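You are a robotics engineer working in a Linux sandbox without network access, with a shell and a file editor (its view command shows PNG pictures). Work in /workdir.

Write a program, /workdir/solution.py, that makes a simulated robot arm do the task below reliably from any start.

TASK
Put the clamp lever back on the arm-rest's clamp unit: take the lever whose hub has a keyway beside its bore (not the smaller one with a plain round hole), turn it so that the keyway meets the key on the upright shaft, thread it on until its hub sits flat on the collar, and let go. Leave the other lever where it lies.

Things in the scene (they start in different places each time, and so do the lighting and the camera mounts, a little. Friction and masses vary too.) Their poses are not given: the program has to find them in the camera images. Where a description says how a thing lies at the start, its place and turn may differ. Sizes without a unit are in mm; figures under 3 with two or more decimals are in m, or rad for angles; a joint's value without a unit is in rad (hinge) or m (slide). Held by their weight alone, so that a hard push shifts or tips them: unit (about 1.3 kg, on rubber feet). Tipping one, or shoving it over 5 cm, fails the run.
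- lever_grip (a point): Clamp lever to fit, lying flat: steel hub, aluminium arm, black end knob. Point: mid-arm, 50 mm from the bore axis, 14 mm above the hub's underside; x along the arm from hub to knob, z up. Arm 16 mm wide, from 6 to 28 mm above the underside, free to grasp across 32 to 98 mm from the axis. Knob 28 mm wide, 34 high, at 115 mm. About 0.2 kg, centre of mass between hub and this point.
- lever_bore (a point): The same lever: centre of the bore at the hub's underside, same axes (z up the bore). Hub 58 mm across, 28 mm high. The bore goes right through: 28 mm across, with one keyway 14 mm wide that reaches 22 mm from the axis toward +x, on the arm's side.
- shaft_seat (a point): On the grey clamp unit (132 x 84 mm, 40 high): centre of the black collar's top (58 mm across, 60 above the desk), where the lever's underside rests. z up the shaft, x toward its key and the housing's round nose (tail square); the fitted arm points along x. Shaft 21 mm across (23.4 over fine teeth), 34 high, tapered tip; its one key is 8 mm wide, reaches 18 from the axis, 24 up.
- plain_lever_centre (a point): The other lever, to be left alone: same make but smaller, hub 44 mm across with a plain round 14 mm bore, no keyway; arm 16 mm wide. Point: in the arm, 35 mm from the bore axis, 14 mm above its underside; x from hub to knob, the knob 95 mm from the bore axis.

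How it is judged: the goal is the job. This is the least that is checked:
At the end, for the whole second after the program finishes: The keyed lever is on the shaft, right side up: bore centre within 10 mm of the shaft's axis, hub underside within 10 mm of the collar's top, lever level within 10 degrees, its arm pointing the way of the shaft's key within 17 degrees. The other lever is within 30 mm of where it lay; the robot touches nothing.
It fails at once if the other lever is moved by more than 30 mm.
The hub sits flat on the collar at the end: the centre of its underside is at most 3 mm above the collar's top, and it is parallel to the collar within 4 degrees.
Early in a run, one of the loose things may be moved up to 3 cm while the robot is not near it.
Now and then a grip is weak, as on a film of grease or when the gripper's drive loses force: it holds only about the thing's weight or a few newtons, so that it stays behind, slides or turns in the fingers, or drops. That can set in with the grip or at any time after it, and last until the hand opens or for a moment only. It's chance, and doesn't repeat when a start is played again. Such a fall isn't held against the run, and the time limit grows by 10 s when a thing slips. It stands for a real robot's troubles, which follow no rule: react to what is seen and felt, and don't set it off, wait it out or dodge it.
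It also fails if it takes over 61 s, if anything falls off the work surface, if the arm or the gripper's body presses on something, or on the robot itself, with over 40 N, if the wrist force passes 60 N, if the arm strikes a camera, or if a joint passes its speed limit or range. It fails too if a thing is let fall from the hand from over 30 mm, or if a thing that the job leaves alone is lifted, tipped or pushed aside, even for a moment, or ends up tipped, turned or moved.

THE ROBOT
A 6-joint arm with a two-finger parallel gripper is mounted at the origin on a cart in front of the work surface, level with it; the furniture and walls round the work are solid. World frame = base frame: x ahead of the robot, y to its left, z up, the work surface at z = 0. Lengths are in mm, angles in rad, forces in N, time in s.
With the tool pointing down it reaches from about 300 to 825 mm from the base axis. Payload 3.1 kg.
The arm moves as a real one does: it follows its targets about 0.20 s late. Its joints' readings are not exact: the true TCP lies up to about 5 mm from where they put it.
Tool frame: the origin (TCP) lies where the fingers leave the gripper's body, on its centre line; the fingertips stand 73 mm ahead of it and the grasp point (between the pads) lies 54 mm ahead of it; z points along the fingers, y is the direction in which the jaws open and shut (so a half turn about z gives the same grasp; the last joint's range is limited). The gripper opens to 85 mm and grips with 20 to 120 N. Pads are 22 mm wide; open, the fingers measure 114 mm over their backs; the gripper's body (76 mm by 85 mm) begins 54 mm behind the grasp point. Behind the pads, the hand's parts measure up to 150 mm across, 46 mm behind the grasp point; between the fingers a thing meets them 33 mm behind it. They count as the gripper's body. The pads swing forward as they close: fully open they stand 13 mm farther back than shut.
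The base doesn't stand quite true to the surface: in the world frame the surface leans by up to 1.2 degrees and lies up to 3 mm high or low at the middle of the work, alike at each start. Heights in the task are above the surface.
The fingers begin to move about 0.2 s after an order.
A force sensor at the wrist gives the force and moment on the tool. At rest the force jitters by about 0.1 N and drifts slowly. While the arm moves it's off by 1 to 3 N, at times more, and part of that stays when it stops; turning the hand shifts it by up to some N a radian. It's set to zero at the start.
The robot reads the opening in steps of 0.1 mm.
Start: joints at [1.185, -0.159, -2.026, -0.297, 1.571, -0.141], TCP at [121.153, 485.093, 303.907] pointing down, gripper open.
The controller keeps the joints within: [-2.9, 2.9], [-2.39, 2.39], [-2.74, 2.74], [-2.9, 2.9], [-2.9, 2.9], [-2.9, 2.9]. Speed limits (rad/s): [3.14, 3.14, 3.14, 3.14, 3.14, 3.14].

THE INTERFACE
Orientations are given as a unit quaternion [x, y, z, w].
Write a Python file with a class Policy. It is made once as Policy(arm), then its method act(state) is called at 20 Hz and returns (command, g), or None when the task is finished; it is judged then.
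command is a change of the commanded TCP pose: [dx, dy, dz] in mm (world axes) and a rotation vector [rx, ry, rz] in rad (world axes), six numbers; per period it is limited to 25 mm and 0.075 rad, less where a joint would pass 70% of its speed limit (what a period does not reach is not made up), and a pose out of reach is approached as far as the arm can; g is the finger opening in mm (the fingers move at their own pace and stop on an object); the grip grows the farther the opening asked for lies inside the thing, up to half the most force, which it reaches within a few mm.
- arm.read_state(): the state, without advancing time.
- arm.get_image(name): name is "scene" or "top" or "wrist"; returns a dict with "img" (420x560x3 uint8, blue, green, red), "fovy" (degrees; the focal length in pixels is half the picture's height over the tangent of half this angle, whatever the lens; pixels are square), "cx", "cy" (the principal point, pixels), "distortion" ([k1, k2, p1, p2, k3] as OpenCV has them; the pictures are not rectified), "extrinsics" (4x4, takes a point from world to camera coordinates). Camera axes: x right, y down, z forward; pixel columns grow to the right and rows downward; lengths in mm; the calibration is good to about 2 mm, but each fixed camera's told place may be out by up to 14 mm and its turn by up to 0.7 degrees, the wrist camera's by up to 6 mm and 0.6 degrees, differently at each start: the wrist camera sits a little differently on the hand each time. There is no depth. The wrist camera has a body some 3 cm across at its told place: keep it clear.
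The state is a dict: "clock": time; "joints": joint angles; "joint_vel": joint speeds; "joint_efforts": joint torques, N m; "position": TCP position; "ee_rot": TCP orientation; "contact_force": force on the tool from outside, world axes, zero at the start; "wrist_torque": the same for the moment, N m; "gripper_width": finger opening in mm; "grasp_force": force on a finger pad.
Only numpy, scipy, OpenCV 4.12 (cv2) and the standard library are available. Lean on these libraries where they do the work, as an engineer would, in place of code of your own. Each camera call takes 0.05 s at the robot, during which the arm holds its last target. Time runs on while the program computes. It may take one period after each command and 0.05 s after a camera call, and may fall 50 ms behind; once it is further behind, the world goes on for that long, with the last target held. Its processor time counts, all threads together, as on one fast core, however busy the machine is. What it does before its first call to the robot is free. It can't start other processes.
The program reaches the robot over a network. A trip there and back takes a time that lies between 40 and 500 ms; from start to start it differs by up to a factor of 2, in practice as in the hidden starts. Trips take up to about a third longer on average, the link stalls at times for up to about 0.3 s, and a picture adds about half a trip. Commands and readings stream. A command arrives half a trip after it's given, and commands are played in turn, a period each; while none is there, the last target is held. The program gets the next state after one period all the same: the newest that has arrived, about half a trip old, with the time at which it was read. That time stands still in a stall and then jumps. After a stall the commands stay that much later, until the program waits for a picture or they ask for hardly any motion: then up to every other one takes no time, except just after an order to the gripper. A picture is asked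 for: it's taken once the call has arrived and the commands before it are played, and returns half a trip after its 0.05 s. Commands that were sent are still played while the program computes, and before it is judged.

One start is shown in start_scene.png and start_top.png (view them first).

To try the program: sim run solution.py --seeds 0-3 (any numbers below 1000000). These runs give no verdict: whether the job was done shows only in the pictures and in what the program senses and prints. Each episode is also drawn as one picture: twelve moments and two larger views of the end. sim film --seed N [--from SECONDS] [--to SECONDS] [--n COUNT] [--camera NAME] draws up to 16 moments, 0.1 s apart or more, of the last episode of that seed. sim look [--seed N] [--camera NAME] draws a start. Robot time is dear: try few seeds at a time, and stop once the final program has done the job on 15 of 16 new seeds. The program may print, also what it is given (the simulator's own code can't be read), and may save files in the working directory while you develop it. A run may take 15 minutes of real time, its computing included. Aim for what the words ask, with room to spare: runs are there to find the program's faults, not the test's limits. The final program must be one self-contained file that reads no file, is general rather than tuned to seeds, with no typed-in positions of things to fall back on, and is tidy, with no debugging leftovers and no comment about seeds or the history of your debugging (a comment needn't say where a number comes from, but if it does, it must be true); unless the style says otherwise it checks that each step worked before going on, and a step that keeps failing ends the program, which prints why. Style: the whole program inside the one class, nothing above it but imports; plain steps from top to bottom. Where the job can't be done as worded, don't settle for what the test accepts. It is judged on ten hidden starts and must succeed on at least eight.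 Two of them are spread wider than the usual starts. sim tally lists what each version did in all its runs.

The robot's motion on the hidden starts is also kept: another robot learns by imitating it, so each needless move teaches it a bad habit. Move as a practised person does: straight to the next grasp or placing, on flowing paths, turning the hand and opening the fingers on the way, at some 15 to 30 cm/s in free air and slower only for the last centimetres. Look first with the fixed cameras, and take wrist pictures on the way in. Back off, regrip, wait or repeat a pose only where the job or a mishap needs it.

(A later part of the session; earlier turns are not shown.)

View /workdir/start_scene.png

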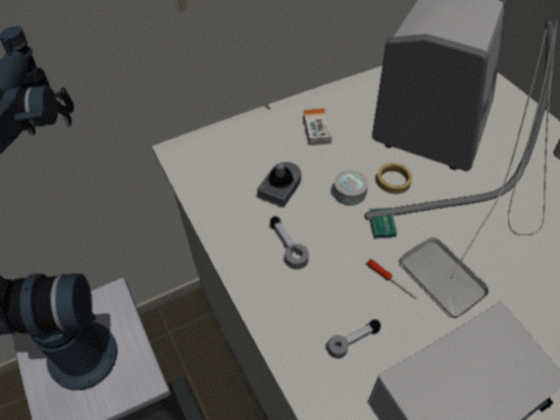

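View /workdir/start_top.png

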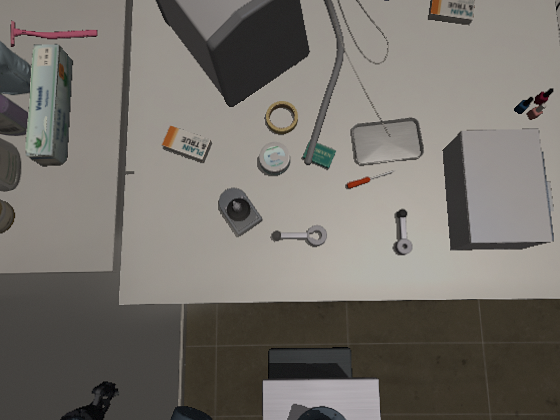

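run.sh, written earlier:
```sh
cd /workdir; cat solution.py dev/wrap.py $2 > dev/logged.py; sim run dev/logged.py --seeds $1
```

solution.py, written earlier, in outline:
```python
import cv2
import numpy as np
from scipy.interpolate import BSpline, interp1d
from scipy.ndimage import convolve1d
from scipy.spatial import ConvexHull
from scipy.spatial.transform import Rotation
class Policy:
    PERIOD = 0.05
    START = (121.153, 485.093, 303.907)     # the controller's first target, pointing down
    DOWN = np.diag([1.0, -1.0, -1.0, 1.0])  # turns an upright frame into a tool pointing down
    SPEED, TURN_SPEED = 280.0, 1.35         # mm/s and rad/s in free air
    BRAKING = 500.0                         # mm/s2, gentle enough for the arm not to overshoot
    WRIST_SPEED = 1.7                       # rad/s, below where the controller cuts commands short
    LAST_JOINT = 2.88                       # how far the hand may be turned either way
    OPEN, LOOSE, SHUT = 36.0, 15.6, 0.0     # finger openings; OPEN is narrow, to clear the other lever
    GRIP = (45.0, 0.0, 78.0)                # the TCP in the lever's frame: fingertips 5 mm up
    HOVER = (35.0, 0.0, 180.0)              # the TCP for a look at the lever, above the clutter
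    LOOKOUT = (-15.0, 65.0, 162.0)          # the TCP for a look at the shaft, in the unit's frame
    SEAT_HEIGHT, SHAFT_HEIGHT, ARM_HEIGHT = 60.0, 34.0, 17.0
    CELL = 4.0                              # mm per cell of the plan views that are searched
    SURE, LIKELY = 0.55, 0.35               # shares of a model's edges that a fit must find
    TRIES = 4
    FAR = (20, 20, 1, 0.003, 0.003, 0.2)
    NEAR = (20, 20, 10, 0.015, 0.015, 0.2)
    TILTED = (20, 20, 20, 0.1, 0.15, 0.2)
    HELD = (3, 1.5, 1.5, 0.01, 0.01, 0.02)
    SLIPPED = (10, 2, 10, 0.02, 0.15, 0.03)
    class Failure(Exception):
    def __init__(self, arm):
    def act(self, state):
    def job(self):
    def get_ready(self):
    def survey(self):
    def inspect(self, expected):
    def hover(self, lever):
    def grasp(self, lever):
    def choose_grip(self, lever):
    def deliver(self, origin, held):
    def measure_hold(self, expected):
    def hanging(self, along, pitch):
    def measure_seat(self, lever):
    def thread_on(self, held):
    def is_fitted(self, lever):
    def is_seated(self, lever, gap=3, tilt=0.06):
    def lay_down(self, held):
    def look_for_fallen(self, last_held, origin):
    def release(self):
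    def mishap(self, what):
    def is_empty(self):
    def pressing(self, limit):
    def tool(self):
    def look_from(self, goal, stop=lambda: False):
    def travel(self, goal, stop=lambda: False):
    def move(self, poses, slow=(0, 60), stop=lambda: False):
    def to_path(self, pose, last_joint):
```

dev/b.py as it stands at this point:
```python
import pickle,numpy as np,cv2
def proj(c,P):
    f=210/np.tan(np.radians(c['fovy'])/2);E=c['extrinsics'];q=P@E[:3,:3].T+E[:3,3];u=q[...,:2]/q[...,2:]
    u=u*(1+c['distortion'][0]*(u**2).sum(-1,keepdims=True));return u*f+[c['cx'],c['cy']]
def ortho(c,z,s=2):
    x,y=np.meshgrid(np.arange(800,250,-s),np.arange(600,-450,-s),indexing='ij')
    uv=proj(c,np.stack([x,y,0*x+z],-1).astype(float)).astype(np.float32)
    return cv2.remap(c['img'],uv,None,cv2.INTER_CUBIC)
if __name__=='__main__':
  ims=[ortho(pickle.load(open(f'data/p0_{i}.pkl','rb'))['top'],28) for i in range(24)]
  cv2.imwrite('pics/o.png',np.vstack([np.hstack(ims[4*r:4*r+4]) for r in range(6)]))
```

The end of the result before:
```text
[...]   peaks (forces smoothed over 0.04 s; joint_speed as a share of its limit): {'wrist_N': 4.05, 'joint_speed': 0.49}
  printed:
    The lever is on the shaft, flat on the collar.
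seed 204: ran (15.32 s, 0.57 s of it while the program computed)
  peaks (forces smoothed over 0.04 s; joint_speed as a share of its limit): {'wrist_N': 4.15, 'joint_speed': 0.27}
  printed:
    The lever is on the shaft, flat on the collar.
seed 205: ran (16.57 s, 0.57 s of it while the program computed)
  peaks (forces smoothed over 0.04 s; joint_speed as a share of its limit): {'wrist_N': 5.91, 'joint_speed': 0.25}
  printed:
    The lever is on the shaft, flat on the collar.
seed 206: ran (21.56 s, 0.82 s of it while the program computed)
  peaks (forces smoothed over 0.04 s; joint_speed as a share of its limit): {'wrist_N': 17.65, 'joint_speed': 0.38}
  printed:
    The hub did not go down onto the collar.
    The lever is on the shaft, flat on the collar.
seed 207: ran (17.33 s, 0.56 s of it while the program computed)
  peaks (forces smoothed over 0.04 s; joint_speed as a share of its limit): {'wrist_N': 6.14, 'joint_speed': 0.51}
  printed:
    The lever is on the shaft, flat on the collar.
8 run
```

```bash
cd /workdir && sim film --seed 202 --from 9 --to 17 --n 16 --camera wrist; sim film --seed 206 --from 9.5 --to 17.5 --n 16 --camera wrist
```

```text
picture: /workdir/pics/part_5_202.png
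picture: /workdir/pics/part_6_206.png
```

View /workdir/pics/part_5_202.png

View /workdir/pics/part_6_206.png

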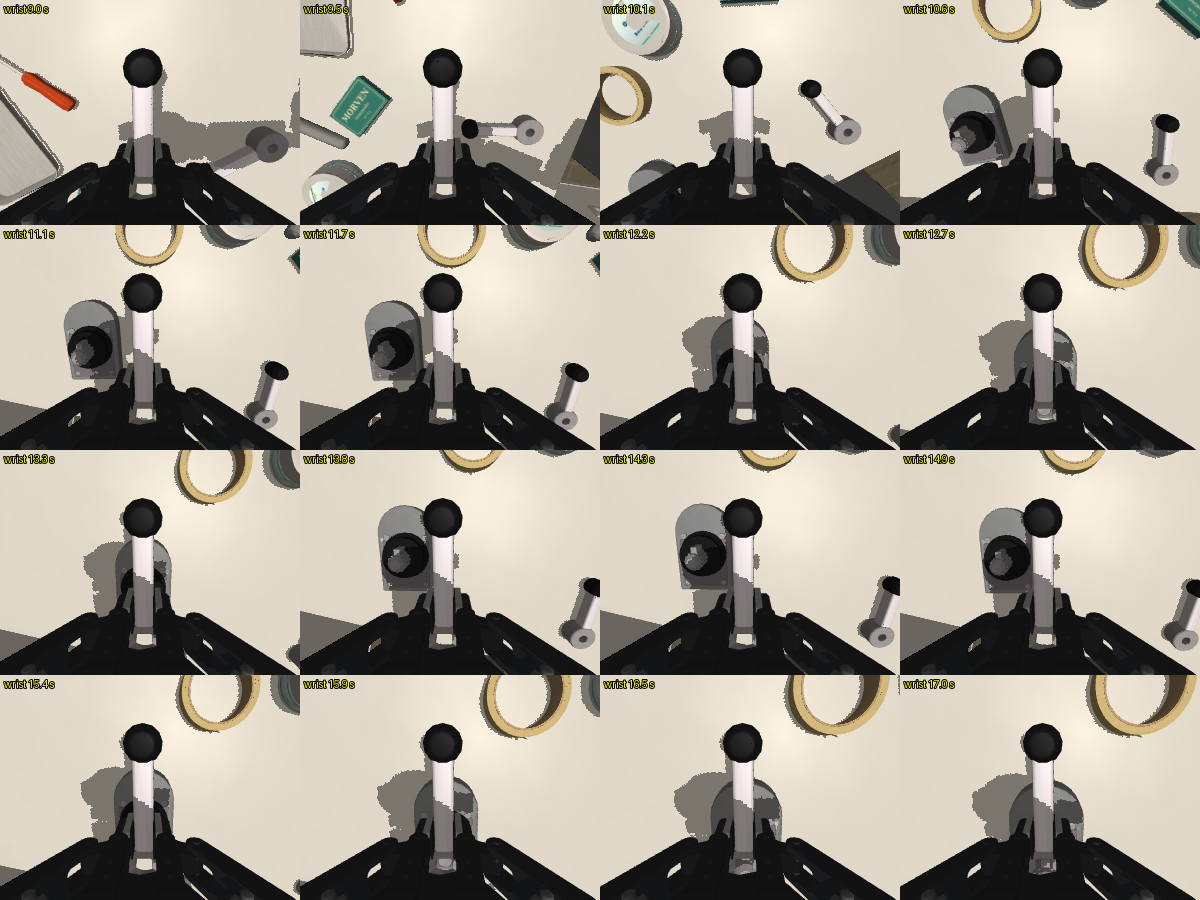

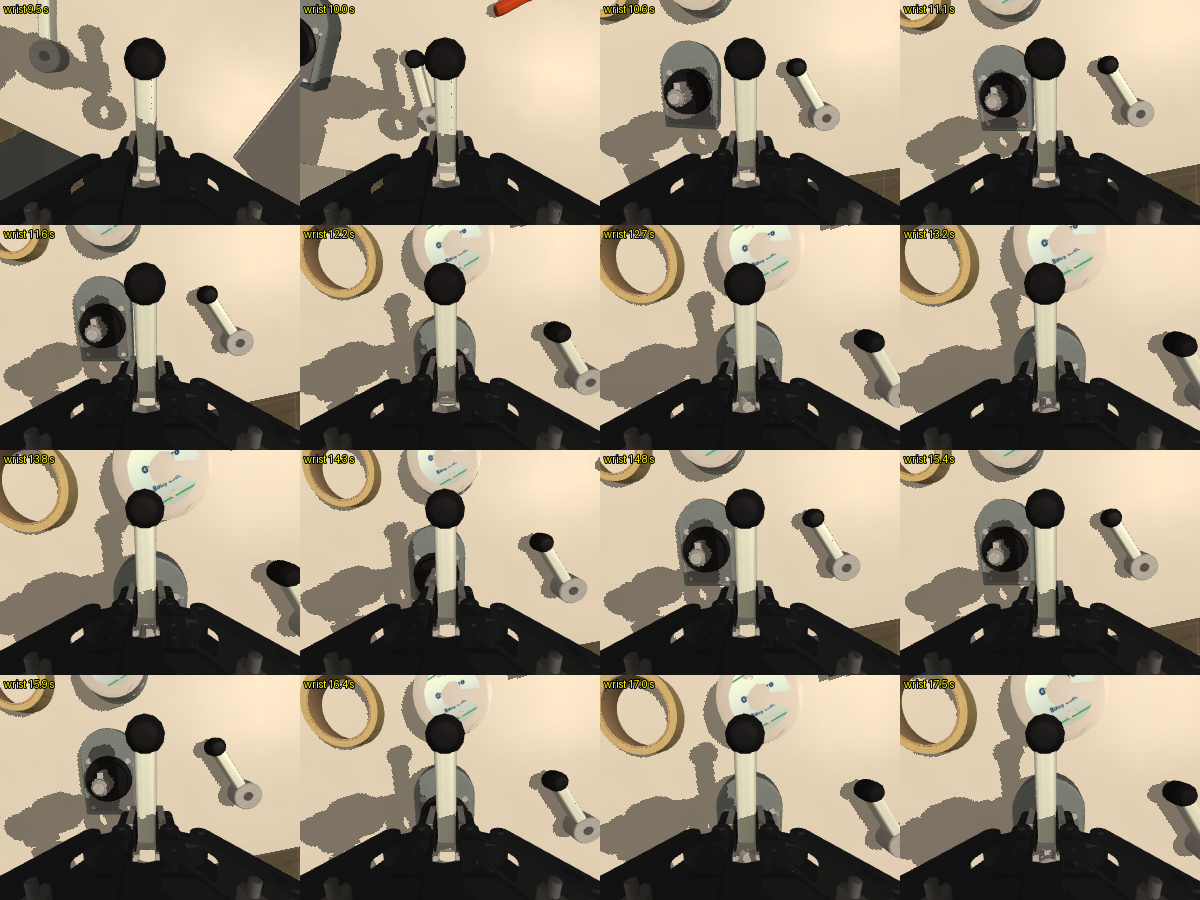

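```bash
cd /workdir && bash dev/run.sh 202,206 | grep -v drawn; cat > dev/thr.py <<'E'
import pickle,numpy as np,glob,sys
np.set_printoptions(precision=1,suppress=True,linewidth=200)
for f in sorted(glob.glob('data/r_*.pkl'))[-int(sys.argv[1]):]:
    log,notes=pickle.load(open(f,'rb'))
    n=[n for n in notes if n[0]=='measure_seat'][0]; t0=n[1]; S=n[3][0][1]
    print(f)
    for st,t,o in log:
        if t0-.1<st['clock']<t0+3.2: print(f"{st['clock']:.2f}",(np.linalg.inv(S)@[*st['position'],1])[:3]-(45,0,78),(np.linalg.inv(S)@t[:,3])[:3]-(45,0,78),o,S[:3,:3].T@st['contact_force'])
E
python3 dev/thr.py 2
```

```text
seed 202: ran (22.4 s, 0.68 s of it while the program computed)
  peaks (forces smoothed over 0.04 s; joint_speed as a share of its limit): {'wrist_N': 5.78, 'joint_speed': 0.31}
  printed:
    r_1799216227.69_3884.pkl pads [-4.3 -2.3  3.4] 0.93
    0.00 search_desk unit [567.9 258.6  60.2] [-0.   0.  13.6] q0.79 
    0.00 search_desk lever [ 643.4 -127.7    0.1] [  -0.    -0.  -115.3] q0.69 
    5.87 inspect lever [ 628.9 -121.5   -1.8] [  -0.3   -0.1 -114.8] q0.89 
    The lever has slipped out of the fingers.
    10.60 inspect lever [ 625.3 -120.2   -1.5] [  -0.3   -0.  -115.4] q0.88 
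         seated False [ -32.9 -381.6  -61.9   -0.1    0.3 -128.3] F [ 0.7 -3.4  0. ]
         seated False [ -32.9 -381.6  -61.9   -0.1    0.3 -128.3] F [ 0.7 -3.4  0. ]
    The lever is not on the collar yet.
    15.74 hold lever [521.  177.9 141.8] [ 0.1  0.1 11.9] q0.77 tcp-in-lever [45.3  0.4 78.1 -0.1  0.1 -0.4] True
    15.74 measure_seat unit [531.5 274.3  52.1] [-0.7  0.5 14.9] q0.92 
    18.81 hold lever [531.8 275.4  53.2] [-0.7  0.4 14.5] q0.79 tcp-in-lever [45.2 -0.  78.3 -0.1  0.  -0.1] True
         seated True [ 0.6  0.9  1.2  0.  -0.1 -0.4] F [ 1.  -0.8  5. ]
    20.89 inspect lever [532.  275.2  52.6] [-0.2  0.8 14.7] q0.85 
         seated True [ 0.7  0.7  0.6  0.5  0.2 -0.2] F [ 1.6 -0.4 -0.1]
    The lever is on the shaft, flat on the collar.
seed 206: ran (17.32 s, 0.87 s of it while the program computed)
  peaks (forces smoothed over 0.04 s; joint_speed as a share of its limit): {'wrist_N': 3.02, 'joint_speed': 0.38}
  printed:
    r_1799216227.66_3885.pkl pads [2.4 0.2 3.4] 0.9
    0.00 search_desk unit [575.7 147.5  60. ] [ -0.    0.  -14.1] q0.52 
    0.00 search_desk unit [578.3 146.8  59.8] [ -0.    0.  -14.1] q0.53 
    0.00 search_desk lever [ 468.4 -314.9    0.1] [ 0.   0.  39.6] q0.87 
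    6.22 inspect lever [ 456.3 -297.6    2. ] [ 0.2  0.3 39.1] q0.89 
    10.89 hold lever [498.2  93.6 140.7] [  0.    0.3 -11.7] q0.89 tcp-in-lever [45.   0.2 78.5 -0.  -0.1 -0.4] True
    10.89 measure_seat unit [580.3 151.6  54.5] [ -0.6   0.2 -14.2] q0.81 
    13.88 hold lever [580.4 151.9  55.3] [ -0.6   0.2 -14.3] q0.86 tcp-in-lever [45.   0.1 78.4 -0.  -0.  -0.4] True
         seated True [ 0.   0.3  0.8 -0.  -0.  -0.1] F [0.5 0.4 0.6]
    15.84 inspect lever [580.4 152.5  54.6] [ -0.2   0.2 -14.5] q0.87 
         seated True [-0.1  0.9  0.1  0.5 -0.  -0.3] F [0.8 0.7 0.1]
    The lever is on the shaft, flat on the collar.
2 run
data/r_1799216227.66_3885.pkl
11.01 [-63.  -71.   87.7] [-60.9 -71.4  88.3] 0.0 [ 0.9  0.9 -1.6]
11.06 [-62.6 -71.2  87.9] [-59.7 -70.   87.8] 0.0 [ 0.7  0.9 -1.5]
11.11 [-62.3 -71.5  88. ] [-57.3 -67.2  86.8] 0.0 [ 0.7  0.7 -1.3]
11.16 [-62.  -71.8  88.1] [-53.4 -62.6  85.3] 0.0 [ 0.7  0.8 -1.4]
11.21 [-61.7 -72.3  88.1] [-48.  -56.3  83. ] 0.0 [ 0.6  1.  -1.4]
11.26 [-61.3 -72.9  88.2] [-41.4 -48.6  80.3] 0.0 [ 0.8  0.7 -1.3]
11.31 [-61.  -73.5  88.2] [-34.2 -40.1  77.1] 0.0 [ 0.7  0.8 -1.6]
11.36 [-60.6 -74.1  88.3] [-26.9 -31.5  73.7] 0.0 [ 1.   0.9 -1.5]
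11.41 [-60.1 -74.7  88.3] [-20.  -23.4  70.3] 0.0 [ 0.8  0.9 -1.7]
11.46 [-59.3 -75.2  88.1] [-13.9 -16.1  67. ] 0.0 [ 0.8  0.4 -1.2]
11.51 [-58.4 -74.2  87.7] [ -8.7 -10.1  63.5] 0.0 [ 0.3 -0.  -1. ]
11.56 [-56.9 -71.6  87. ] [-4.8 -5.4 59.8] 0.0 [ 0.1  0.9 -1.2]
11.61 [-54.5 -67.9  85.7] [-2.2 -2.3 55.9] 0.0 [-0.1  0.  -1.4]
11.66 [-51.  -62.9  83.9] [-0.7 -0.6 52. ] 0.0 [-0.4  0.3 -0.9]
11.71 [-46.4 -57.   81.5] [-0.2  0.  48.5] 0.0 [ 0.5  0.5 -0.6]
11.76 [-40.8 -50.1  78.9] [-0.   0.2 45.5] 0.0 [ 1.   0.6 -0.8]
11.81 [-34.5 -42.9  76.2] [-0.   0.2 43.2] 0.0 [ 1.3  0.8 -1.4]
11.86 [-28.2 -35.5  73.2] [-0.   0.2 41.3] 0.0 [ 1.4  1.3 -1.8]
11.91 [-22.2 -28.3  70. ] [-0.   0.2 39.5] 0.0 [ 0.7  1.2 -1.2]
11.96 [-16.7 -21.7  66.5] [-0.   0.2 37.7] 0.0 [ 1.4  0.5 -0.9]
12.01 [-12.  -16.   62.9] [-0.   0.2 36. ] 0.0 [ 1.6  1.4 -1.9]
12.06 [ -8.3 -11.5  59.1] [-0.   0.2 34.2] 0.0 [ 1.3  1.2 -2.2]
12.11 [-5.5 -8.1 55.2] [-0.   0.2 32.5] 0.0 [ 1.4  1.  -1.7]
12.16 [-3.6 -5.7 51.6] [-0.   0.2 30.7] 0.0 [ 1.6  0.9 -1.9]
12.21 [-2.3 -3.9 48.6] [-0.   0.2 29. ] 0.0 [ 0.9  0.8 -1.5]
12.26 [-1.5 -2.7 46. ] [-0.   0.2 27.2] 0.0 [ 1.1  1.1 -1.5]
12.31 [-0.9 -1.9 43.8] [-0.   0.2 25.5] 0.0 [ 0.6  0.7 -1.3]
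12.36 [-0.4 -1.3 41.9] [-0.   0.2 23.7] 0.0 [ 0.6  0.6 -1.5]
12.41 [ 0.1 -0.8 40.5] [-0.   0.2 22. ] 0.0 [ 0.9  0.8 -1.2]
12.46 [ 0.6 -0.4 39.3] [-0.   0.2 20.2] 0.0 [ 1.   0.9 -1.4]
12.51 [ 1.1  0.  38.2] [-0.   0.2 18.5] 0.0 [ 0.8  0.6 -1.5]
12.56 [ 1.6  0.3 37.1] [-0.   0.2 16.7] 0.0 [ 0.7  0.4 -1.5]
12.61 [ 2.1  0.6 36. ] [-0.   0.2 15. ] 0.0 [ 0.8  0.8 -1.8]
12.66 [ 2.2  0.7 34.6] [-0.   0.2 13.2] 0.0 [ 0.9  0.9 -0.9]
12.71 [ 1.9  0.6 32.2] [-0.   0.2 11.5] 0.0 [ 1.3  0.9 -0.5]
12.76 [ 1.4  0.5 29.6] [-0.   0.2  9.7] 0.0 [ 0.9  0.6 -0.7]
12.81 [ 1.1  0.4 27.4] [-0.   0.2  8. ] 0.0 [ 0.3  0.8 -1.4]
12.86 [ 0.8  0.3 25.3] [-0.   0.2  6.2] 0.0 [ 0.9  0.6 -1.6]
12.91 [ 0.7  0.3 23.3] [-0.   0.2  4.5] 0.0 [ 0.6  0.6 -1.6]
12.96 [ 0.5  0.2 21.3] [-0.   0.2  3. ] 0.0 [ 1.   1.1 -1.4]
13.01 [ 0.4  0.2 19.5] [-0.   0.2  1.8] 0.0 [ 0.9  0.8 -1.6]
13.06 [ 0.3  0.2 17.6] [-0.   0.2  1. ] 0.0 [ 1.   0.9 -1.6]
13.11 [ 0.2  0.2 15.7] [-0.   0.2  0.7] 0.0 [ 1.2  1.1 -1.4]
13.16 [ 0.2  0.2 13.9] [-0.   0.2  0.5] 0.0 [ 1.2  0.5 -1.5]
13.21 [ 0.1  0.2 12.1] [-0.   0.2  0.5] 0.0 [ 1.2  0.6 -1.5]
13.26 [ 0.1  0.2 10.3] [-0.   0.2  0.5] 0.0 [ 1.1  0.5 -1.4]
13.31 [0.1 0.2 8.5] [-0.   0.2  0.5] 0.0 [ 0.8  0.7 -1.2]
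13.36 [0.  0.2 6.8] [-0.   0.2  0.5] 0.0 [ 1.   0.6 -1. ]
13.41 [-0.   0.2  5.2] [-0.   0.2  0.5] 36.0 [ 1.1  1.1 -1.4]
13.93 [0.2 0.4 1.2] [-0.   0.2  0.5] 36.0 [0.3 0.5 0.9]
13.97 [0.2 0.4 1.2] [-0.   0.2  0.5] 36.0 [0.4 0.6 1.1]
14.03 [0.2 0.4 1.2] [-0.   0.2  0.5] 36.0 [0.3 0.5 1.4]
14.07 [0.2 0.4 1.2] [-0.   0.2  0.5] 36.0 [0.2 0.4 1.6]
data/r_1799216227.69_3884.pkl
15.87 [-32.6 -92.4  90.6] [-31.7 -90.6  90.9] 0.0 [ 1.7 -0.8 -2.1]
15.92 [-32.4 -93.   90.7] [-31.1 -88.8  90.4] 0.0 [ 1.7 -0.8 -2. ]
15.97 [-32.2 -93.7  90.8] [-29.9 -85.3  89.3] 0.0 [ 1.3 -0.8 -2.2]
16.02 [-32.1 -94.5  90.8] [-27.9 -79.7  87.6] 0.0 [ 1.3 -1.1 -1.9]
16.07 [-32.  -95.3  90.8] [-25.2 -71.9  85.2] 0.0 [ 1.5 -1.5 -2.1]
16.12 [-32.  -95.1  90.9] [-21.8 -62.4  82.2] 0.0 [ 1.6 -0.5 -1.8]
16.17 [-32.  -94.1  90.9] [-18.1 -51.8  78.8] 0.0 [ 1.3 -0.8 -2. ]
16.22 [-32.  -93.6  91. ] [-14.3 -41.   75.1] 0.0 [ 1.3 -0.9 -1.8]
16.27 [-32. -93.  91.] [-10.7 -30.8  71.4] 0.0 [ 1.6 -0.9 -2.2]
16.32 [-31.9 -92.5  91. ] [ -7.5 -21.6  67.8] 0.0 [ 1.7 -0.9 -1.9]
16.37 [-31.7 -91.6  90.8] [ -4.7 -13.8  64.2] 0.0 [ 1.5 -1.1 -2.2]
16.42 [-31.3 -90.2  90.4] [-2.6 -7.7 60.4] 0.0 [ 1.5 -1.3 -1.6]
16.47 [-30.5 -87.6  89.5] [-1.1 -3.4 56.5] 0.0 [ 1.7 -2.3 -1.5]
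16.52 [-29.2 -83.4  88. ] [-0.2 -1.  52.5] 0.0 [ 1.2 -2.1 -2. ]
16.57 [-27.5 -77.6  85.9] [ 0.1  0.1 48.8] 0.0 [ 0.2 -2.5 -2.5]
16.62 [-24.9 -70.2  83.5] [ 0.2  0.4 45.8] 0.0 [ 1.2 -2.5 -2.2]
16.67 [-21.7 -61.5  81.1] [ 0.3  0.4 43.3] 0.0 [ 1.  -2.  -1.5]
16.72 [-18.4 -52.1  78.2] [ 0.3  0.4 41.3] 0.0 [ 1.3 -0.9 -1.5]
16.77 [-15.2 -42.5  74.8] [ 0.3  0.4 39.5] 0.0 [ 1.2 -0.2 -2.1]
16.82 [-12.1 -33.4  71.3] [ 0.3  0.4 37.7] 0.0 [ 2.3 -0.5 -2.2]
16.87 [ -9.2 -24.9  67.7] [ 0.3  0.4 36. ] 0.0 [ 2.4 -0.8 -2. ]
16.92 [ -6.8 -17.2  64. ] [ 0.3  0.4 34.2] 0.0 [ 2.5 -0.8 -2.2]
16.97 [ -5.  -10.4  60.3] [ 0.3  0.4 32.5] 0.0 [ 1.9  0.3 -2. ]
17.02 [-3.8 -4.4 56.6] [ 0.3  0.4 30.7] 0.0 [ 1.3 -0.3 -2.3]
17.07 [-3.1  0.7 53.1] [ 0.3  0.4 29. ] 0.0 [ 0.9 -0.4 -2.5]
17.12 [-2.7  4.4 49.8] [ 0.3  0.4 27.2] 0.0 [ 0.6  6.6 -2.1]
17.17 [-1.7  3.  46.9] [ 0.3  0.4 25.5] 0.0 [ 1.3 -1.2 -2.2]
17.22 [-0.6  1.6 44.7] [ 0.3  0.4 23.7] 0.0 [ 1.2 -1.2 -2.5]
17.27 [ 0.4  0.1 43.2] [ 0.3  0.4 22. ] 0.0 [ 1.7 -1.1 -2.2]
17.32 [ 1.4 -1.4 41.8] [ 0.3  0.4 20.2] 0.0 [ 1.2 -0.8 -2.1]
17.37 [ 2.4 -3.1 40.6] [ 0.3  0.4 18.5] 0.0 [ 1.7 -1.7 -2.3]
17.42 [ 2.9 -3.1 39.4] [ 0.3  0.4 16.7] 0.0 [ 1.  -0.7 -2.3]
17.47 [ 3.1 -1.9 38.2] [ 0.3  0.4 15. ] 0.0 [ 1.6 -0.7 -1.6]
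17.52 [ 2.8 -1.6 36.1] [ 0.3  0.4 13.2] 0.0 [ 1.7 -0.8 -1.4]
17.57 [ 2.3 -1.7 33.5] [ 0.3  0.4 11.5] 0.0 [ 1.4 -1.3 -2.2]
17.62 [ 1.9 -1.7 31.1] [0.3 0.4 9.8] 0.0 [ 1.2 -1.2 -1.9]
17.67 [ 1.6 -1.3 29. ] [0.3 0.4 8. ] 0.0 [ 1.9 -1.1 -1.8]
17.72 [ 1.3 -0.8 26.9] [0.3 0.4 6.3] 0.0 [ 2.  -0.8 -1.8]
17.77 [ 1.1 -0.5 25. ] [0.3 0.4 4.5] 0.0 [ 1.5 -1.2 -1.9]
17.82 [ 0.9 -0.3 23. ] [0.3 0.4 3. ] 0.0 [ 1.5 -1.1 -2.1]
17.87 [ 0.7 -0.  21.1] [0.3 0.4 1.7] 0.0 [ 1.6 -1.2 -1.7]
17.92 [ 0.6  0.1 19.3] [0.3 0.4 0.8] 0.0 [ 1.7 -0.9 -1.8]
17.97 [ 0.5  0.2 17.5] [0.3 0.4 0.3] 0.0 [ 1.6 -1.2 -1.7]
18.02 [ 0.5  0.3 15.6] [0.3 0.4 0.1] 0.0 [ 1.4 -0.8 -1.6]
18.07 [ 0.4  0.4 13.9] [0.3 0.4 0.1] 0.0 [ 1.3 -0.9 -1.5]
18.12 [ 0.4  0.4 12.1] [0.3 0.4 0.1] 0.0 [ 1.5 -1.  -1.9]
18.17 [ 0.3  0.4 10.3] [0.3 0.4 0.1] 0.0 [ 1.3 -0.7 -2.1]
18.22 [0.3 0.5 8.5] [0.3 0.4 0.1] 0.0 [ 1.6 -1.1 -1.8]
18.27 [0.3 0.5 6.8] [0.3 0.4 0.1] 36.0 [ 1.4 -0.7 -2.3]
18.86 [0.8 0.6 1.4] [0.3 0.4 0.1] 36.0 [ 1.1 -1.   5.5]
18.91 [0.8 0.6 1.4] [0.3 0.4 0.1] 36.0 [ 1.  -1.   5.7]
```

```bash
cd /workdir && cat > dev/bias.py <<'E'
import glob,pickle,sys,numpy as np,cv2
sys.path.insert(0,'/workdir')
from solution import Policy
np.set_printoptions(precision=1,suppress=True,linewidth=200)
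P=Policy(None);tiles=[]
for f in sorted(glob.glob('data/r_*.pkl'))[::-1]:
    try: log,notes=pickle.load(open(f,'rb'))
    except Exception as e: continue
    ins=[n for n in notes if n[0] in('inspect',)]
    ms=[n for n in notes if n[0] in('measure_seat','locate_seat')]
    if not ins or not ms: continue
    v=ins[-1][2];L=ins[-1][3][0][1];S=ms[-1][3][0][1]
    if np.linalg.norm(P.between(S,L)[:3])>8: continue
    g=np.stack(np.meshgrid(np.arange(30,-30,-.2),np.arange(30,-30,-.2),indexing='ij'),-1)
    px=P.project(v,P.apply(L,np.dstack([g,np.full(g.shape[:2],27.)]))).astype(np.float32)
    t=cv2.remap(v['img'],px,None,cv2.INTER_CUBIC); t=cv2.normalize(t,None,0,255,cv2.NORM_MINMAX)
    cv2.line(t,(150,0),(150,300),(0,0,255),1)
    cv2.putText(t,str(P.between(S,L)[:2]),(5,290),0,.6,(0,255,255),2)
    tiles.append(t)
    if len(tiles)==12: break
while len(tiles)%4: tiles.append(tiles[0]*0)
cv2.imwrite('pics/o.png',np.vstack([np.hstack(tiles[i:i+4]) for i in range(0,len(tiles),4)]))
E
python3 dev/bias.py
```

View /workdir/pics/o.png

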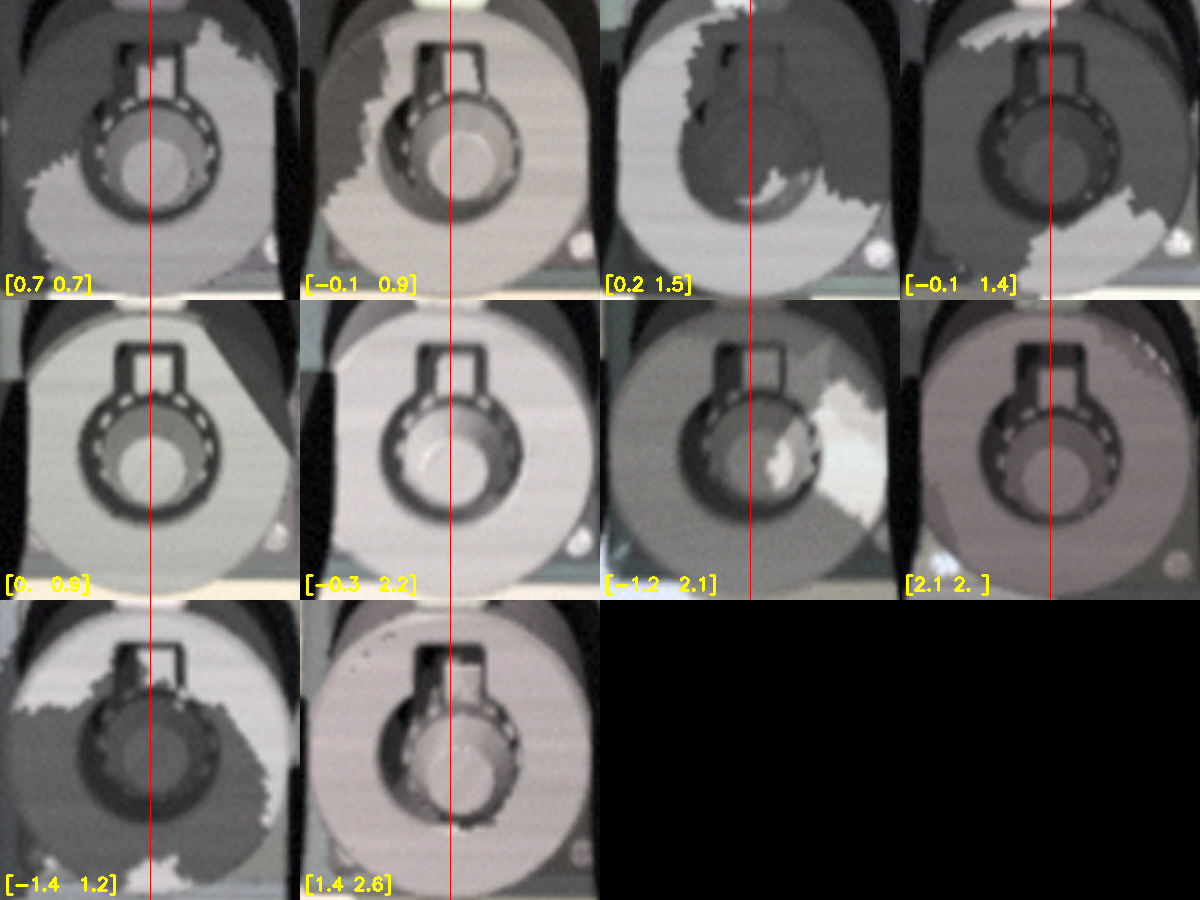

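```bash
cd /workdir && cat > dev/bias2.py <<'E'
import glob,pickle,sys,numpy as np,cv2
sys.path.insert(0,'/workdir')
from solution import Policy
from scipy.spatial.transform import Rotation as R
np.set_printoptions(precision=1,suppress=True,linewidth=200)
P=Policy(None);n=0
for f in sorted(glob.glob('data/r_*.pkl'))[::-1]:
    try: log,notes=pickle.load(open(f,'rb'))
    except Exception as e: continue
    ins=[n for n in notes if n[0] in('inspect',)];ms=[n for n in notes if n[0] in('measure_seat',)];ho=[n for n in notes if n[0]=='hold']
    if not ins or not ms or len(ho)<2: continue
    L=ins[-1][3][0][1];S=ms[-1][3][0][1]
    if np.linalg.norm(P.between(S,L)[:3])>8: continue
    I=np.linalg.inv(S);t=ho[-1][1]
    T1,T2=ho[-2][2]['tool'],ho[-1][2]['tool'];H1,H2=ho[-2][3][0][1],ho[-1][3][0][1]
    k=[1,1,1,57,57,57]
    print(f[-20:],'hold1',P.between(H1,T1@P.DOWN)*k,'hold2',P.between(H2,T2@P.DOWN)*k,'lever@seat',P.between(S,H2)[:3],'final',P.between(S,L)[:3])
    i=[j for j,l in enumerate(log) if l[0]['clock']>t][0]
    for j in (i-12,i-6,i-1,i,i+4,i+8,i+10,i+12,i+14,i+16,i+18):
        st,tg,o=log[j];T=P.pose(st['position'],R.from_quat(st['ee_rot']).as_rotvec())
        print('      ',j-i,P.between(S,T@P.DOWN)*k-[45,0,78,0,0,0],(P.between(S,tg@P.DOWN)*k-[45,0,78,0,0,0]),round(st['gripper_width'],1),S[:3,:3].T@st['contact_force'])
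    n+=1
    if n==10:break
E
python3 dev/bias2.py
```

```text
99216227.69_3884.pkl hold1 [45.3  0.4 78.1 -0.1  0.1 -0.4] hold2 [45.2 -0.  78.3 -0.1  0.  -0.1] lever@seat [0.6 0.9 1.2] final [0.7 0.7 0.6]
       -12 [ 1.3 -0.8 26.9 -0.1 -0.  -0.5] [ 0.3  0.4  6.3 -0.1  0.1 -0.4] 14.8 [ 2.  -0.8 -1.8]
       -6 [ 0.5  0.3 15.6 -0.1  0.1 -0.4] [ 0.3  0.4  0.1 -0.1  0.1 -0.4] 14.8 [ 1.4 -0.8 -1.6]
       -1 [ 0.3  0.5  6.8 -0.1  0.1 -0.4] [ 0.3  0.4  0.1 -0.1  0.1 -0.4] 14.8 [ 1.4 -0.7 -2.3]
       0 [ 0.8  0.6  1.4 -0.  -0.1 -0.4] [ 0.3  0.4  0.1 -0.1  0.1 -0.4] 14.8 [ 1.1 -1.   5.5]
       4 [ 0.8  0.6  1.4 -0.  -0.1 -0.4] [ 0.3  0.4  0.1 -0.1  0.1 -0.4] 14.8 [ 1.  -1.   5.6]
       8 [ 0.8  0.6  1.4 -0.  -0.1 -0.4] [ 0.3  0.4  0.1 -0.1  0.1 -0.4] 14.8 [ 0.9 -1.1  5.7]
       10 [ 0.7  0.6  1.2 -0.  -0.1 -0.4] [ 0.3  0.4  0.1 -0.1  0.1 -0.4] 17.3 [ 1.6 -0.8  1.1]
       12 [-0.   0.5 -0.4 -0.1  0.1 -0.4] [ 0.3  0.4  1.  -0.1  0.1 -0.4] 31.8 [ 1.6 -0.8 -0.2]
       14 [ 0.   0.5 -0.5 -0.1  0.1 -0.4] [ 0.3  0.4  7.  -0.1  0.1 -0.4] 36.0 [ 1.4 -0.9 -0.1]
       16 [ 0.   0.5 -0.5 -0.1  0.1 -0.4] [ 0.2  0.4 22.  -0.1  0.1 -0.4] 36.0 [ 1.5 -0.9 -0. ]
       18 [ 0.   0.5 -0.5 -0.1  0.1 -0.4] [ 0.1  0.2 44.1 -0.1  0.1 -0.4] 36.0 [ 1.6 -0.9  0. ]
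99216227.66_3885.pkl hold1 [45.   0.2 78.5 -0.  -0.1 -0.4] hold2 [45.   0.1 78.4 -0.  -0.  -0.4] lever@seat [0.  0.3 0.8] final [-0.1  0.9  0.1]
       -12 [ 0.8  0.3 25.3 -0.  -0.2 -0.5] [-0.   0.2  6.2 -0.  -0.1 -0.4] 14.7 [ 0.9  0.6 -1.6]
       -6 [ 0.2  0.2 13.9 -0.1 -0.1 -0.5] [-0.   0.2  0.5 -0.  -0.1 -0.4] 14.7 [ 1.2  0.5 -1.5]
       -1 [-0.   0.2  5.2 -0.1 -0.1 -0.5] [-0.   0.2  0.5 -0.  -0.1 -0.4] 14.7 [ 1.1  1.1 -1.4]
       0 [ 0.2  0.4  1.2 -0.  -0.1 -0.5] [-0.   0.2  0.5 -0.  -0.1 -0.4] 14.7 [0.3 0.5 0.9]
       4 [ 0.2  0.4  1.1 -0.  -0.1 -0.5] [-0.   0.2  0.5 -0.  -0.1 -0.4] 14.7 [0.1 0.4 1.9]
       8 [ 0.2  0.4  1.1 -0.  -0.1 -0.5] [-0.   0.2  0.5 -0.  -0.1 -0.4] 14.7 [1.3 1.  3.2]
       10 [-0.4  0.4  0.  -0.  -0.  -0.5] [-0.   0.2  0.7 -0.  -0.1 -0.4] 24.3 [ 0.6  0.7 -0.1]
       12 [-0.5  0.3 -0.1 -0.   0.  -0.5] [-0.   0.2  3.4 -0.  -0.1 -0.4] 35.9 [1.  0.7 0.3]
       14 [-0.5  0.3 -0.2 -0.   0.  -0.5] [-0.1  0.2 13.7 -0.  -0.1 -0.4] 36.0 [0.9 0.6 0.2]
       16 [-0.5  0.3 -0.2 -0.   0.  -0.5] [-0.1  0.1 33.  -0.  -0.1 -0.4] 36.0 [0.9 0.6 0.1]
       18 [-0.5  0.3 -0.2 -0.   0.  -0.5] [-0.2 -0.1 55.9 -0.  -0.1 -0.4] 36.0 [0.8 0.7 0.1]
99216042.92_3565.pkl hold1 [45.   0.4 78.2 -0.1  0.  -0.3] hold2 [45.  -0.  78.4 -0.   0.  -0.2] lever@seat [0.3 1.3 1.4] final [0.2 1.5 0.4]
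       -12 [ 0.6  0.8 23.8 -0.  -0.  -0.3] [ 0.   0.4  6.7 -0.1  0.  -0.3] 14.8 [ 0.5  0.8 -1.7]
       -6 [ 0.   0.7 12.6 -0.   0.  -0.3] [ 0.   0.4  0.3 -0.1  0.  -0.3] 14.8 [ 0.4  0.6 -2.1]
       -1 [-0.2  0.7  4.1 -0.1  0.  -0.3] [ 0.   0.4  0.2 -0.1  0.  -0.3] 14.8 [ 0.9  0.4 -2.1]
       0 [ 0.2  1.3  1.7  0.1 -0.1  0. ] [ 0.   0.4  0.2 -0.1  0.  -0.3] 14.8 [ 1.  -0.3  4.6]
       4 [ 0.2  1.3  1.6  0.1 -0.1 -0.1] [ 0.   0.4  0.2 -0.1  0.  -0.3] 14.8 [ 1.3 -0.4  5.7]
       8 [ 0.1  1.2  1.4  0.1 -0.  -0.1] [ 0.   0.4  0.2 -0.1  0.  -0.3] 17.2 [1.  0.2 0.6]
       10 [-0.7  0.7 -0.6 -0.   0.1 -0.1] [ 0.   0.4  1.1 -0.1  0.  -0.3] 31.8 [ 0.2  0.3 -0.1]
       12 [-0.7  0.8 -0.6 -0.   0.1 -0.2] [ 0.   0.4  7.1 -0.1  0.  -0.3] 36.0 [ 0.3  0.5 -0.1]
       14 [-0.7  0.7 -0.5 -0.1  0.1 -0.2] [ 0.   0.3 22.1 -0.1  0.  -0.3] 36.0 [0.5 0.7 0.1]
       16 [-0.6  0.7 -0.5 -0.1  0.1 -0.2] [ 0.   0.  44.1 -0.1  0.  -0.3] 36.0 [0.5 0.5 0.2]
       18 [-0.6  0.6 -0.5 -0.1  0.1 -0.2] [-0.1 -0.5 66.5 -0.   0.  -0.3] 36.0 [0.7 0.4 0.1]
99215906.38_3314.pkl hold1 [44.9  0.6 77.7 -0.1  0.  -0.3] hold2 [44.9  0.2 77.9 -0.1  0.1 -0.1] lever@seat [0.1 1.6 1.4] final [-0.1  1.4  1.1]
       -12 [ 1.1  1.8 27.4  0.1 -0.2 -0.4] [-0.1  0.6  6.6 -0.1  0.  -0.3] 14.8 [ 0.6 -2.4 -1.6]
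       -6 [-0.   1.  14.8 -0.1 -0.  -0.4] [-0.1  0.6 -0.2 -0.1  0.  -0.3] 14.8 [ 0.7 -2.4 -1.4]
       -1 [-0.3  0.9  5.8 -0.1  0.  -0.4] [-0.1  0.6 -0.3 -0.1  0.  -0.3] 14.8 [ 0.3 -2.  -1.5]
       0 [-0.1  1.5  1.2  0.1 -0.  -0.2] [-0.1  0.6 -0.3 -0.1  0.  -0.3] 14.8 [ 1.3 -2.9  4.7]
       4 [-0.1  1.5  1.2  0.1 -0.  -0.2] [-0.1  0.6 -0.3 -0.1  0.  -0.3] 14.8 [ 1.6 -3.   5.9]
       8 [-0.1  1.4  1.2  0.1 -0.  -0.2] [-0.1  0.6 -0.3 -0.1  0.  -0.3] 14.8 [ 1.6 -2.9  5.9]
       10 [-0.8  1.1 -0.5 -0.   0.1 -0.2] [-0.1  0.6 -0.1 -0.1  0.  -0.3] 23.1 [ 0.5 -2.5 -0.1]
       12 [-0.8  0.7 -1.2 -0.1  0.1 -0.3] [-0.1  0.6  2.6 -0.1  0.  -0.3] 35.8 [ 0.6 -2.2  0.4]
       14 [-0.8  0.6 -1.3 -0.1  0.1 -0.3] [-0.1  0.6 12.9 -0.1  0.  -0.3] 36.0 [ 0.8 -2.2 -0.1]
       16 [-0.9  0.7 -1.3 -0.1  0.1 -0.3] [-0.1  0.4 32.2 -0.1  0.  -0.3] 36.0 [ 0.4 -2.   0. ]
       18 [-0.8  0.7 -1.2 -0.1  0.1 -0.3] [-0.1  0.1 55.2 -0.1  0.  -0.3] 36.0 [ 0.6 -2.   0.5]
99215906.36_3313.pkl hold1 [45.   0.2 78.7  0.   0.   0.1] hold2 [45.   0.  78.9  0.   0.   0.1] lever@seat [0.  0.6 0.6] final [0.  0.9 1.3]
       -12 [ 0.7  0.8 23.6  0.1 -0.1  0. ] [-0.   0.2  6.8  0.   0.   0.1] 14.7 [ 3.   2.4 -2.4]
       -6 [ 0.   0.5 12.2  0.  -0.   0. ] [-0.   0.2  0.7  0.   0.   0.1] 14.7 [ 2.6  2.7 -2.6]
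       -1 [-0.2  0.4  3.9 -0.   0.   0. ] [-0.   0.2  0.7  0.   0.   0.1] 14.7 [ 3.2  2.5 -2.3]
       0 [ 0.   0.6  1.5  0.1 -0.1  0. ] [-0.   0.2  0.7  0.   0.   0.1] 14.7 [2.6 2.2 0.5]
       4 [ 0.   0.6  1.4  0.1 -0.1  0. ] [-0.   0.2  0.7  0.   0.   0.1] 14.7 [2.2 1.7 1.8]
       8 [-0.2  0.5  0.9  0.  -0.   0. ] [-0.   0.2  0.7  0.   0.   0.1] 19.5 [ 3.5  2.8 -0.1]
       10 [-0.4  0.3  0.3 -0.   0.   0. ] [-0.   0.2  1.6  0.   0.   0.1] 34.3 [3.3 2.6 0.1]
       12 [-0.4  0.3  0.3 -0.   0.   0. ] [-0.   0.2  7.5  0.   0.   0.1] 36.0 [3.2 2.5 0.2]
       14 [-0.5  0.3  0.3 -0.   0.   0. ] [-0.   0.1 22.6  0.   0.   0.1] 36.0 [3.1 2.7 0.2]
       16 [-0.4  0.3  0.3 -0.   0.   0. ] [ 0.  -0.1 44.5  0.   0.   0.1] 36.0 [3.2 2.6 0.3]
       18 [-0.4  0.3  0.3 -0.   0.   0. ] [-0.  -0.4 66.7  0.   0.   0.1] 36.0 [3.1 2.6 0.2]
99215792.88_3128.pkl hold1 [46.5 -0.  79.5 -0.   0.3 -0. ] hold2 [46.6 -0.  79.5 -0.   0.5 -0.1] lever@seat [-0.3  1.7  2.8] final [-0.3  2.2  0.9]
       -12 [ 1.9  0.7 23.9  0.1  0.3 -0.1] [ 1.5 -0.   8.2 -0.   0.3 -0. ] 14.7 [-2.6  1.7 -1.5]
       -6 [ 1.6  0.1 12.6  0.   0.3 -0.1] [ 1.5 -0.   1.6 -0.   0.3 -0. ] 14.7 [-2.6  1.6 -1.6]
       -1 [1.6 0.4 5.2 0.1 0.4 0.2] [ 1.5 -0.   1.5 -0.   0.3 -0. ] 14.7 [-2.5  0.6  2.5]
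       0 [1.3 1.6 4.3 0.5 0.5 0.3] [ 1.5 -0.   1.5 -0.   0.3 -0. ] 14.7 [-3.  -0.6  9. ]
       4 [1.3 1.6 4.3 0.5 0.5 0.3] [ 1.5 -0.   1.5 -0.   0.3 -0. ] 14.7 [-3.1 -0.8  9.2]
       8 [1.1 0.7 2.4 0.2 0.5 0.3] [ 1.5 -0.   1.7 -0.   0.3 -0. ] 23.0 [-2.5  1.4 -0.4]
       10 [1.2 0.4 1.9 0.1 0.4 0.2] [ 1.5 -0.   4.4 -0.   0.3 -0. ] 35.8 [-2.9  1.6  0.7]
       12 [1.3 0.3 1.7 0.1 0.4 0.1] [ 1.6 -0.1 14.7 -0.   0.3 -0. ] 36.0 [-2.7  1.4  0.2]
       14 [1.4 0.2 1.7 0.1 0.4 0.1] [ 1.6 -0.3 34.  -0.   0.3 -0. ] 36.0 [-2.9  1.7  0.2]
       16 [1.5 0.2 1.6 0.1 0.3 0. ] [ 1.7 -0.7 56.9 -0.   0.3 -0. ] 36.0 [-2.7  1.7  0.7]
       18 [ 0.5 -1.7  0.7 -0.5  0.6 -0. ] [ 1.2 -1.6 77.2  0.1  0.3 -0. ] 36.0 [-2.8  1.6 -1.1]
99215792.87_3127.pkl hold1 [44.7  0.6 78.6 -0.1  0.1 -0.6] hold2 [44.8 -0.  78.2 -0.1  0.1 -0.3] lever@seat [0.2 1.1 1.4] final [-1.2  2.1  1.3]
       -12 [ 0.1  1.1 22.8 -0.   0.  -0.7] [-0.3  0.6  7.4 -0.1  0.1 -0.6] 14.7 [ 2.5 -2.1 -2.1]
       -6 [-0.2  0.7 11.5 -0.1  0.1 -0.7] [-0.3  0.6  0.6 -0.1  0.1 -0.6] 14.7 [ 2.5 -2.6 -1.9]
       -1 [-0.3  0.6  3.3 -0.1  0.1 -0.7] [-0.3  0.6  0.6 -0.1  0.1 -0.6] 14.7 [ 2.3 -2.2 -2.2]
       0 [-0.1  0.9  1.5 -0.   0.  -0.7] [-0.3  0.6  0.6 -0.1  0.1 -0.6] 16.0 [ 2.8 -2.8 -0.9]
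       4 [-0.1  0.8  1.3 -0.1  0.  -0.7] [-0.3  0.6  0.6 -0.1  0.1 -0.6] 16.0 [ 2.9 -2.1  0.8]
       8 [-0.3  0.6  0.7 -0.1  0.1 -0.7] [-0.3  0.6  0.7 -0.1  0.1 -0.6] 25.6 [ 2.4 -2.2  0.5]
       10 [-0.4  0.5  0.3 -0.1  0.1 -0.7] [-0.3  0.6  3.5 -0.1  0.1 -0.6] 35.9 [ 2.7 -2.4  0.2]
       12 [-0.4  0.5  0.2 -0.1  0.1 -0.7] [-0.3  0.6 13.8 -0.1  0.1 -0.6] 36.0 [ 2.7 -2.5  0.3]
       14 [-0.4  0.5  0.2 -0.1  0.1 -0.7] [-0.3  0.5 33.  -0.1  0.1 -0.6] 36.0 [ 2.5 -2.4  0.3]
       16 [-0.3  0.5  0.2 -0.2  0.1 -0.7] [-0.4  0.3 56.  -0.1  0.1 -0.6] 36.0 [ 2.6 -2.4  0.3]
       18 [-1.1 -0.6 -0.4 -0.5  0.3 -0.7] [-1.  -0.2 76.4 -0.1  0.1 -0.6] 36.0 [ 2.8 -2.4 -0.4]
99215792.84_3129.pkl hold1 [46.4  0.  76.5  0.   0.3  0.1] hold2 [44.1  0.2 77.8 -0.   0.1  0.1] lever@seat [2.2 1.2 1. ] final [2.1 2.  0.4]
       -12 [ 2.2  0.6 21.   0.1  0.2  0.1] [1.4 0.  4.1 0.  0.3 0.1] 16.0 [ 3.8 -0.7  0. ]
       -6 [ 1.5  0.6 10.1  0.2  0.3  0.1] [ 1.4  0.  -1.5  0.   0.3  0.1] 16.0 [ 3.8 -0.1  1.6]
       -1 [1.2 0.6 1.8 0.2 0.4 0.1] [ 1.4  0.  -1.5  0.   0.3  0.1] 16.0 [ 4.2 -0.3  2.1]
       0 [1.7 1.1 0.7 0.3 0.2 0.1] [ 1.4  0.  -1.5  0.   0.3  0.1] 14.7 [ 1.6 -2.8  9.5]
       4 [1.7 1.1 0.7 0.3 0.2 0.1] [ 1.4  0.  -1.5  0.   0.3  0.1] 14.7 [ 1.3 -3.2  9.5]
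       8 [ 1.5  0.9 -0.2  0.2  0.3  0.1] [ 1.4  0.  -1.5  0.   0.3  0.1] 19.5 [ 3.6 -0.2 -0.1]
       10 [ 0.9  0.2 -2.   0.1  0.4  0.1] [ 1.4  0.  -0.6  0.   0.3  0.1] 34.3 [ 3.7 -0.6 -0.1]
       12 [ 1.   0.1 -2.1  0.   0.4  0.1] [1.5 0.  5.4 0.  0.3 0.1] 36.0 [ 3.7 -0.7 -0.2]
       14 [ 1.1  0.  -2.   0.   0.4  0.1] [ 1.5 -0.  20.5  0.   0.3  0.1] 36.0 [ 3.9 -0.9 -0. ]
       16 [ 1.1  0.  -2.   0.   0.4  0.1] [ 1.6 -0.3 42.6  0.   0.3  0.1] 36.0 [ 3.9 -0.6  0.1]
       18 [ 1.1  0.  -2.   0.   0.4  0.1] [ 1.4 -0.7 65.3  0.   0.3  0.1] 36.0 [ 4.  -0.4  0.4]
99215747.78_3074.pkl hold1 [60.4  0.3 78.9 -0.4  2.3 -0.3] hold2 [60.4  0.4 85.8 -0.5  0.9 -0.3] lever@seat [2.4 2.4 1.2] final [ 1.4  2.6 -1.7]
       -12 [16.2  0.6 24.  -0.4  2.2 -0.4] [15.4  0.3  7.  -0.4  2.3 -0.3] 14.2 [-0.3  0.9 -2. ]
       -6 [15.7  0.5 13.  -0.4  2.2 -0.4] [15.4  0.3  1.  -0.4  2.3 -0.3] 14.2 [-0.3  0.2  1.5]
       -1 [17.8  2.1  9.7  0.1  1.7 -0. ] [15.4  0.3  0.9 -0.4  2.3 -0.3] 14.2 [-3.1 -2.1 20.1]
       0 [18.8  2.3  8.1  0.1  1.4 -0. ] [15.4  0.3  0.9 -0.4  2.3 -0.3] 14.2 [-1.5 -1.5 21.3]
       4 [18.8  2.3  8.1  0.1  1.4 -0. ] [15.4  0.3  0.9 -0.4  2.3 -0.3] 14.2 [-1.7 -1.6 21.6]
       8 [18.5  1.8  7.  -0.1  1.5 -0. ] [15.4  0.3  0.9 -0.4  2.3 -0.3] 17.8 [0.9 0.1 2.7]
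       10 [16.1  0.8  2.2 -0.3  2.  -0.1] [15.4  0.3  1.8 -0.4  2.3 -0.4] 32.5 [-0.   0.7  0.4]
       12 [16.   0.8  1.9 -0.3  2.  -0.2] [15.6  0.3  7.8 -0.4  2.3 -0.4] 36.0 [-0.1  0.7 -0.1]
       14 [15.7  0.7  1.4 -0.4  2.1 -0.2] [16.1  0.3 22.9 -0.4  2.3 -0.4] 36.0 [-0.2  0.8 -0. ]
       16 [15.5  0.6  1.3 -0.4  2.2 -0.3] [16.5  0.3 45.7 -0.4  2.3 -0.4] 36.0 [0.1 0.8 0.1]
       18 [15.   0.3  0.6 -0.5  2.4 -0.3] [15.7 -0.1 69.4 -0.4  2.2 -0.3] 36.0 [0.6 0.8 0.3]
```

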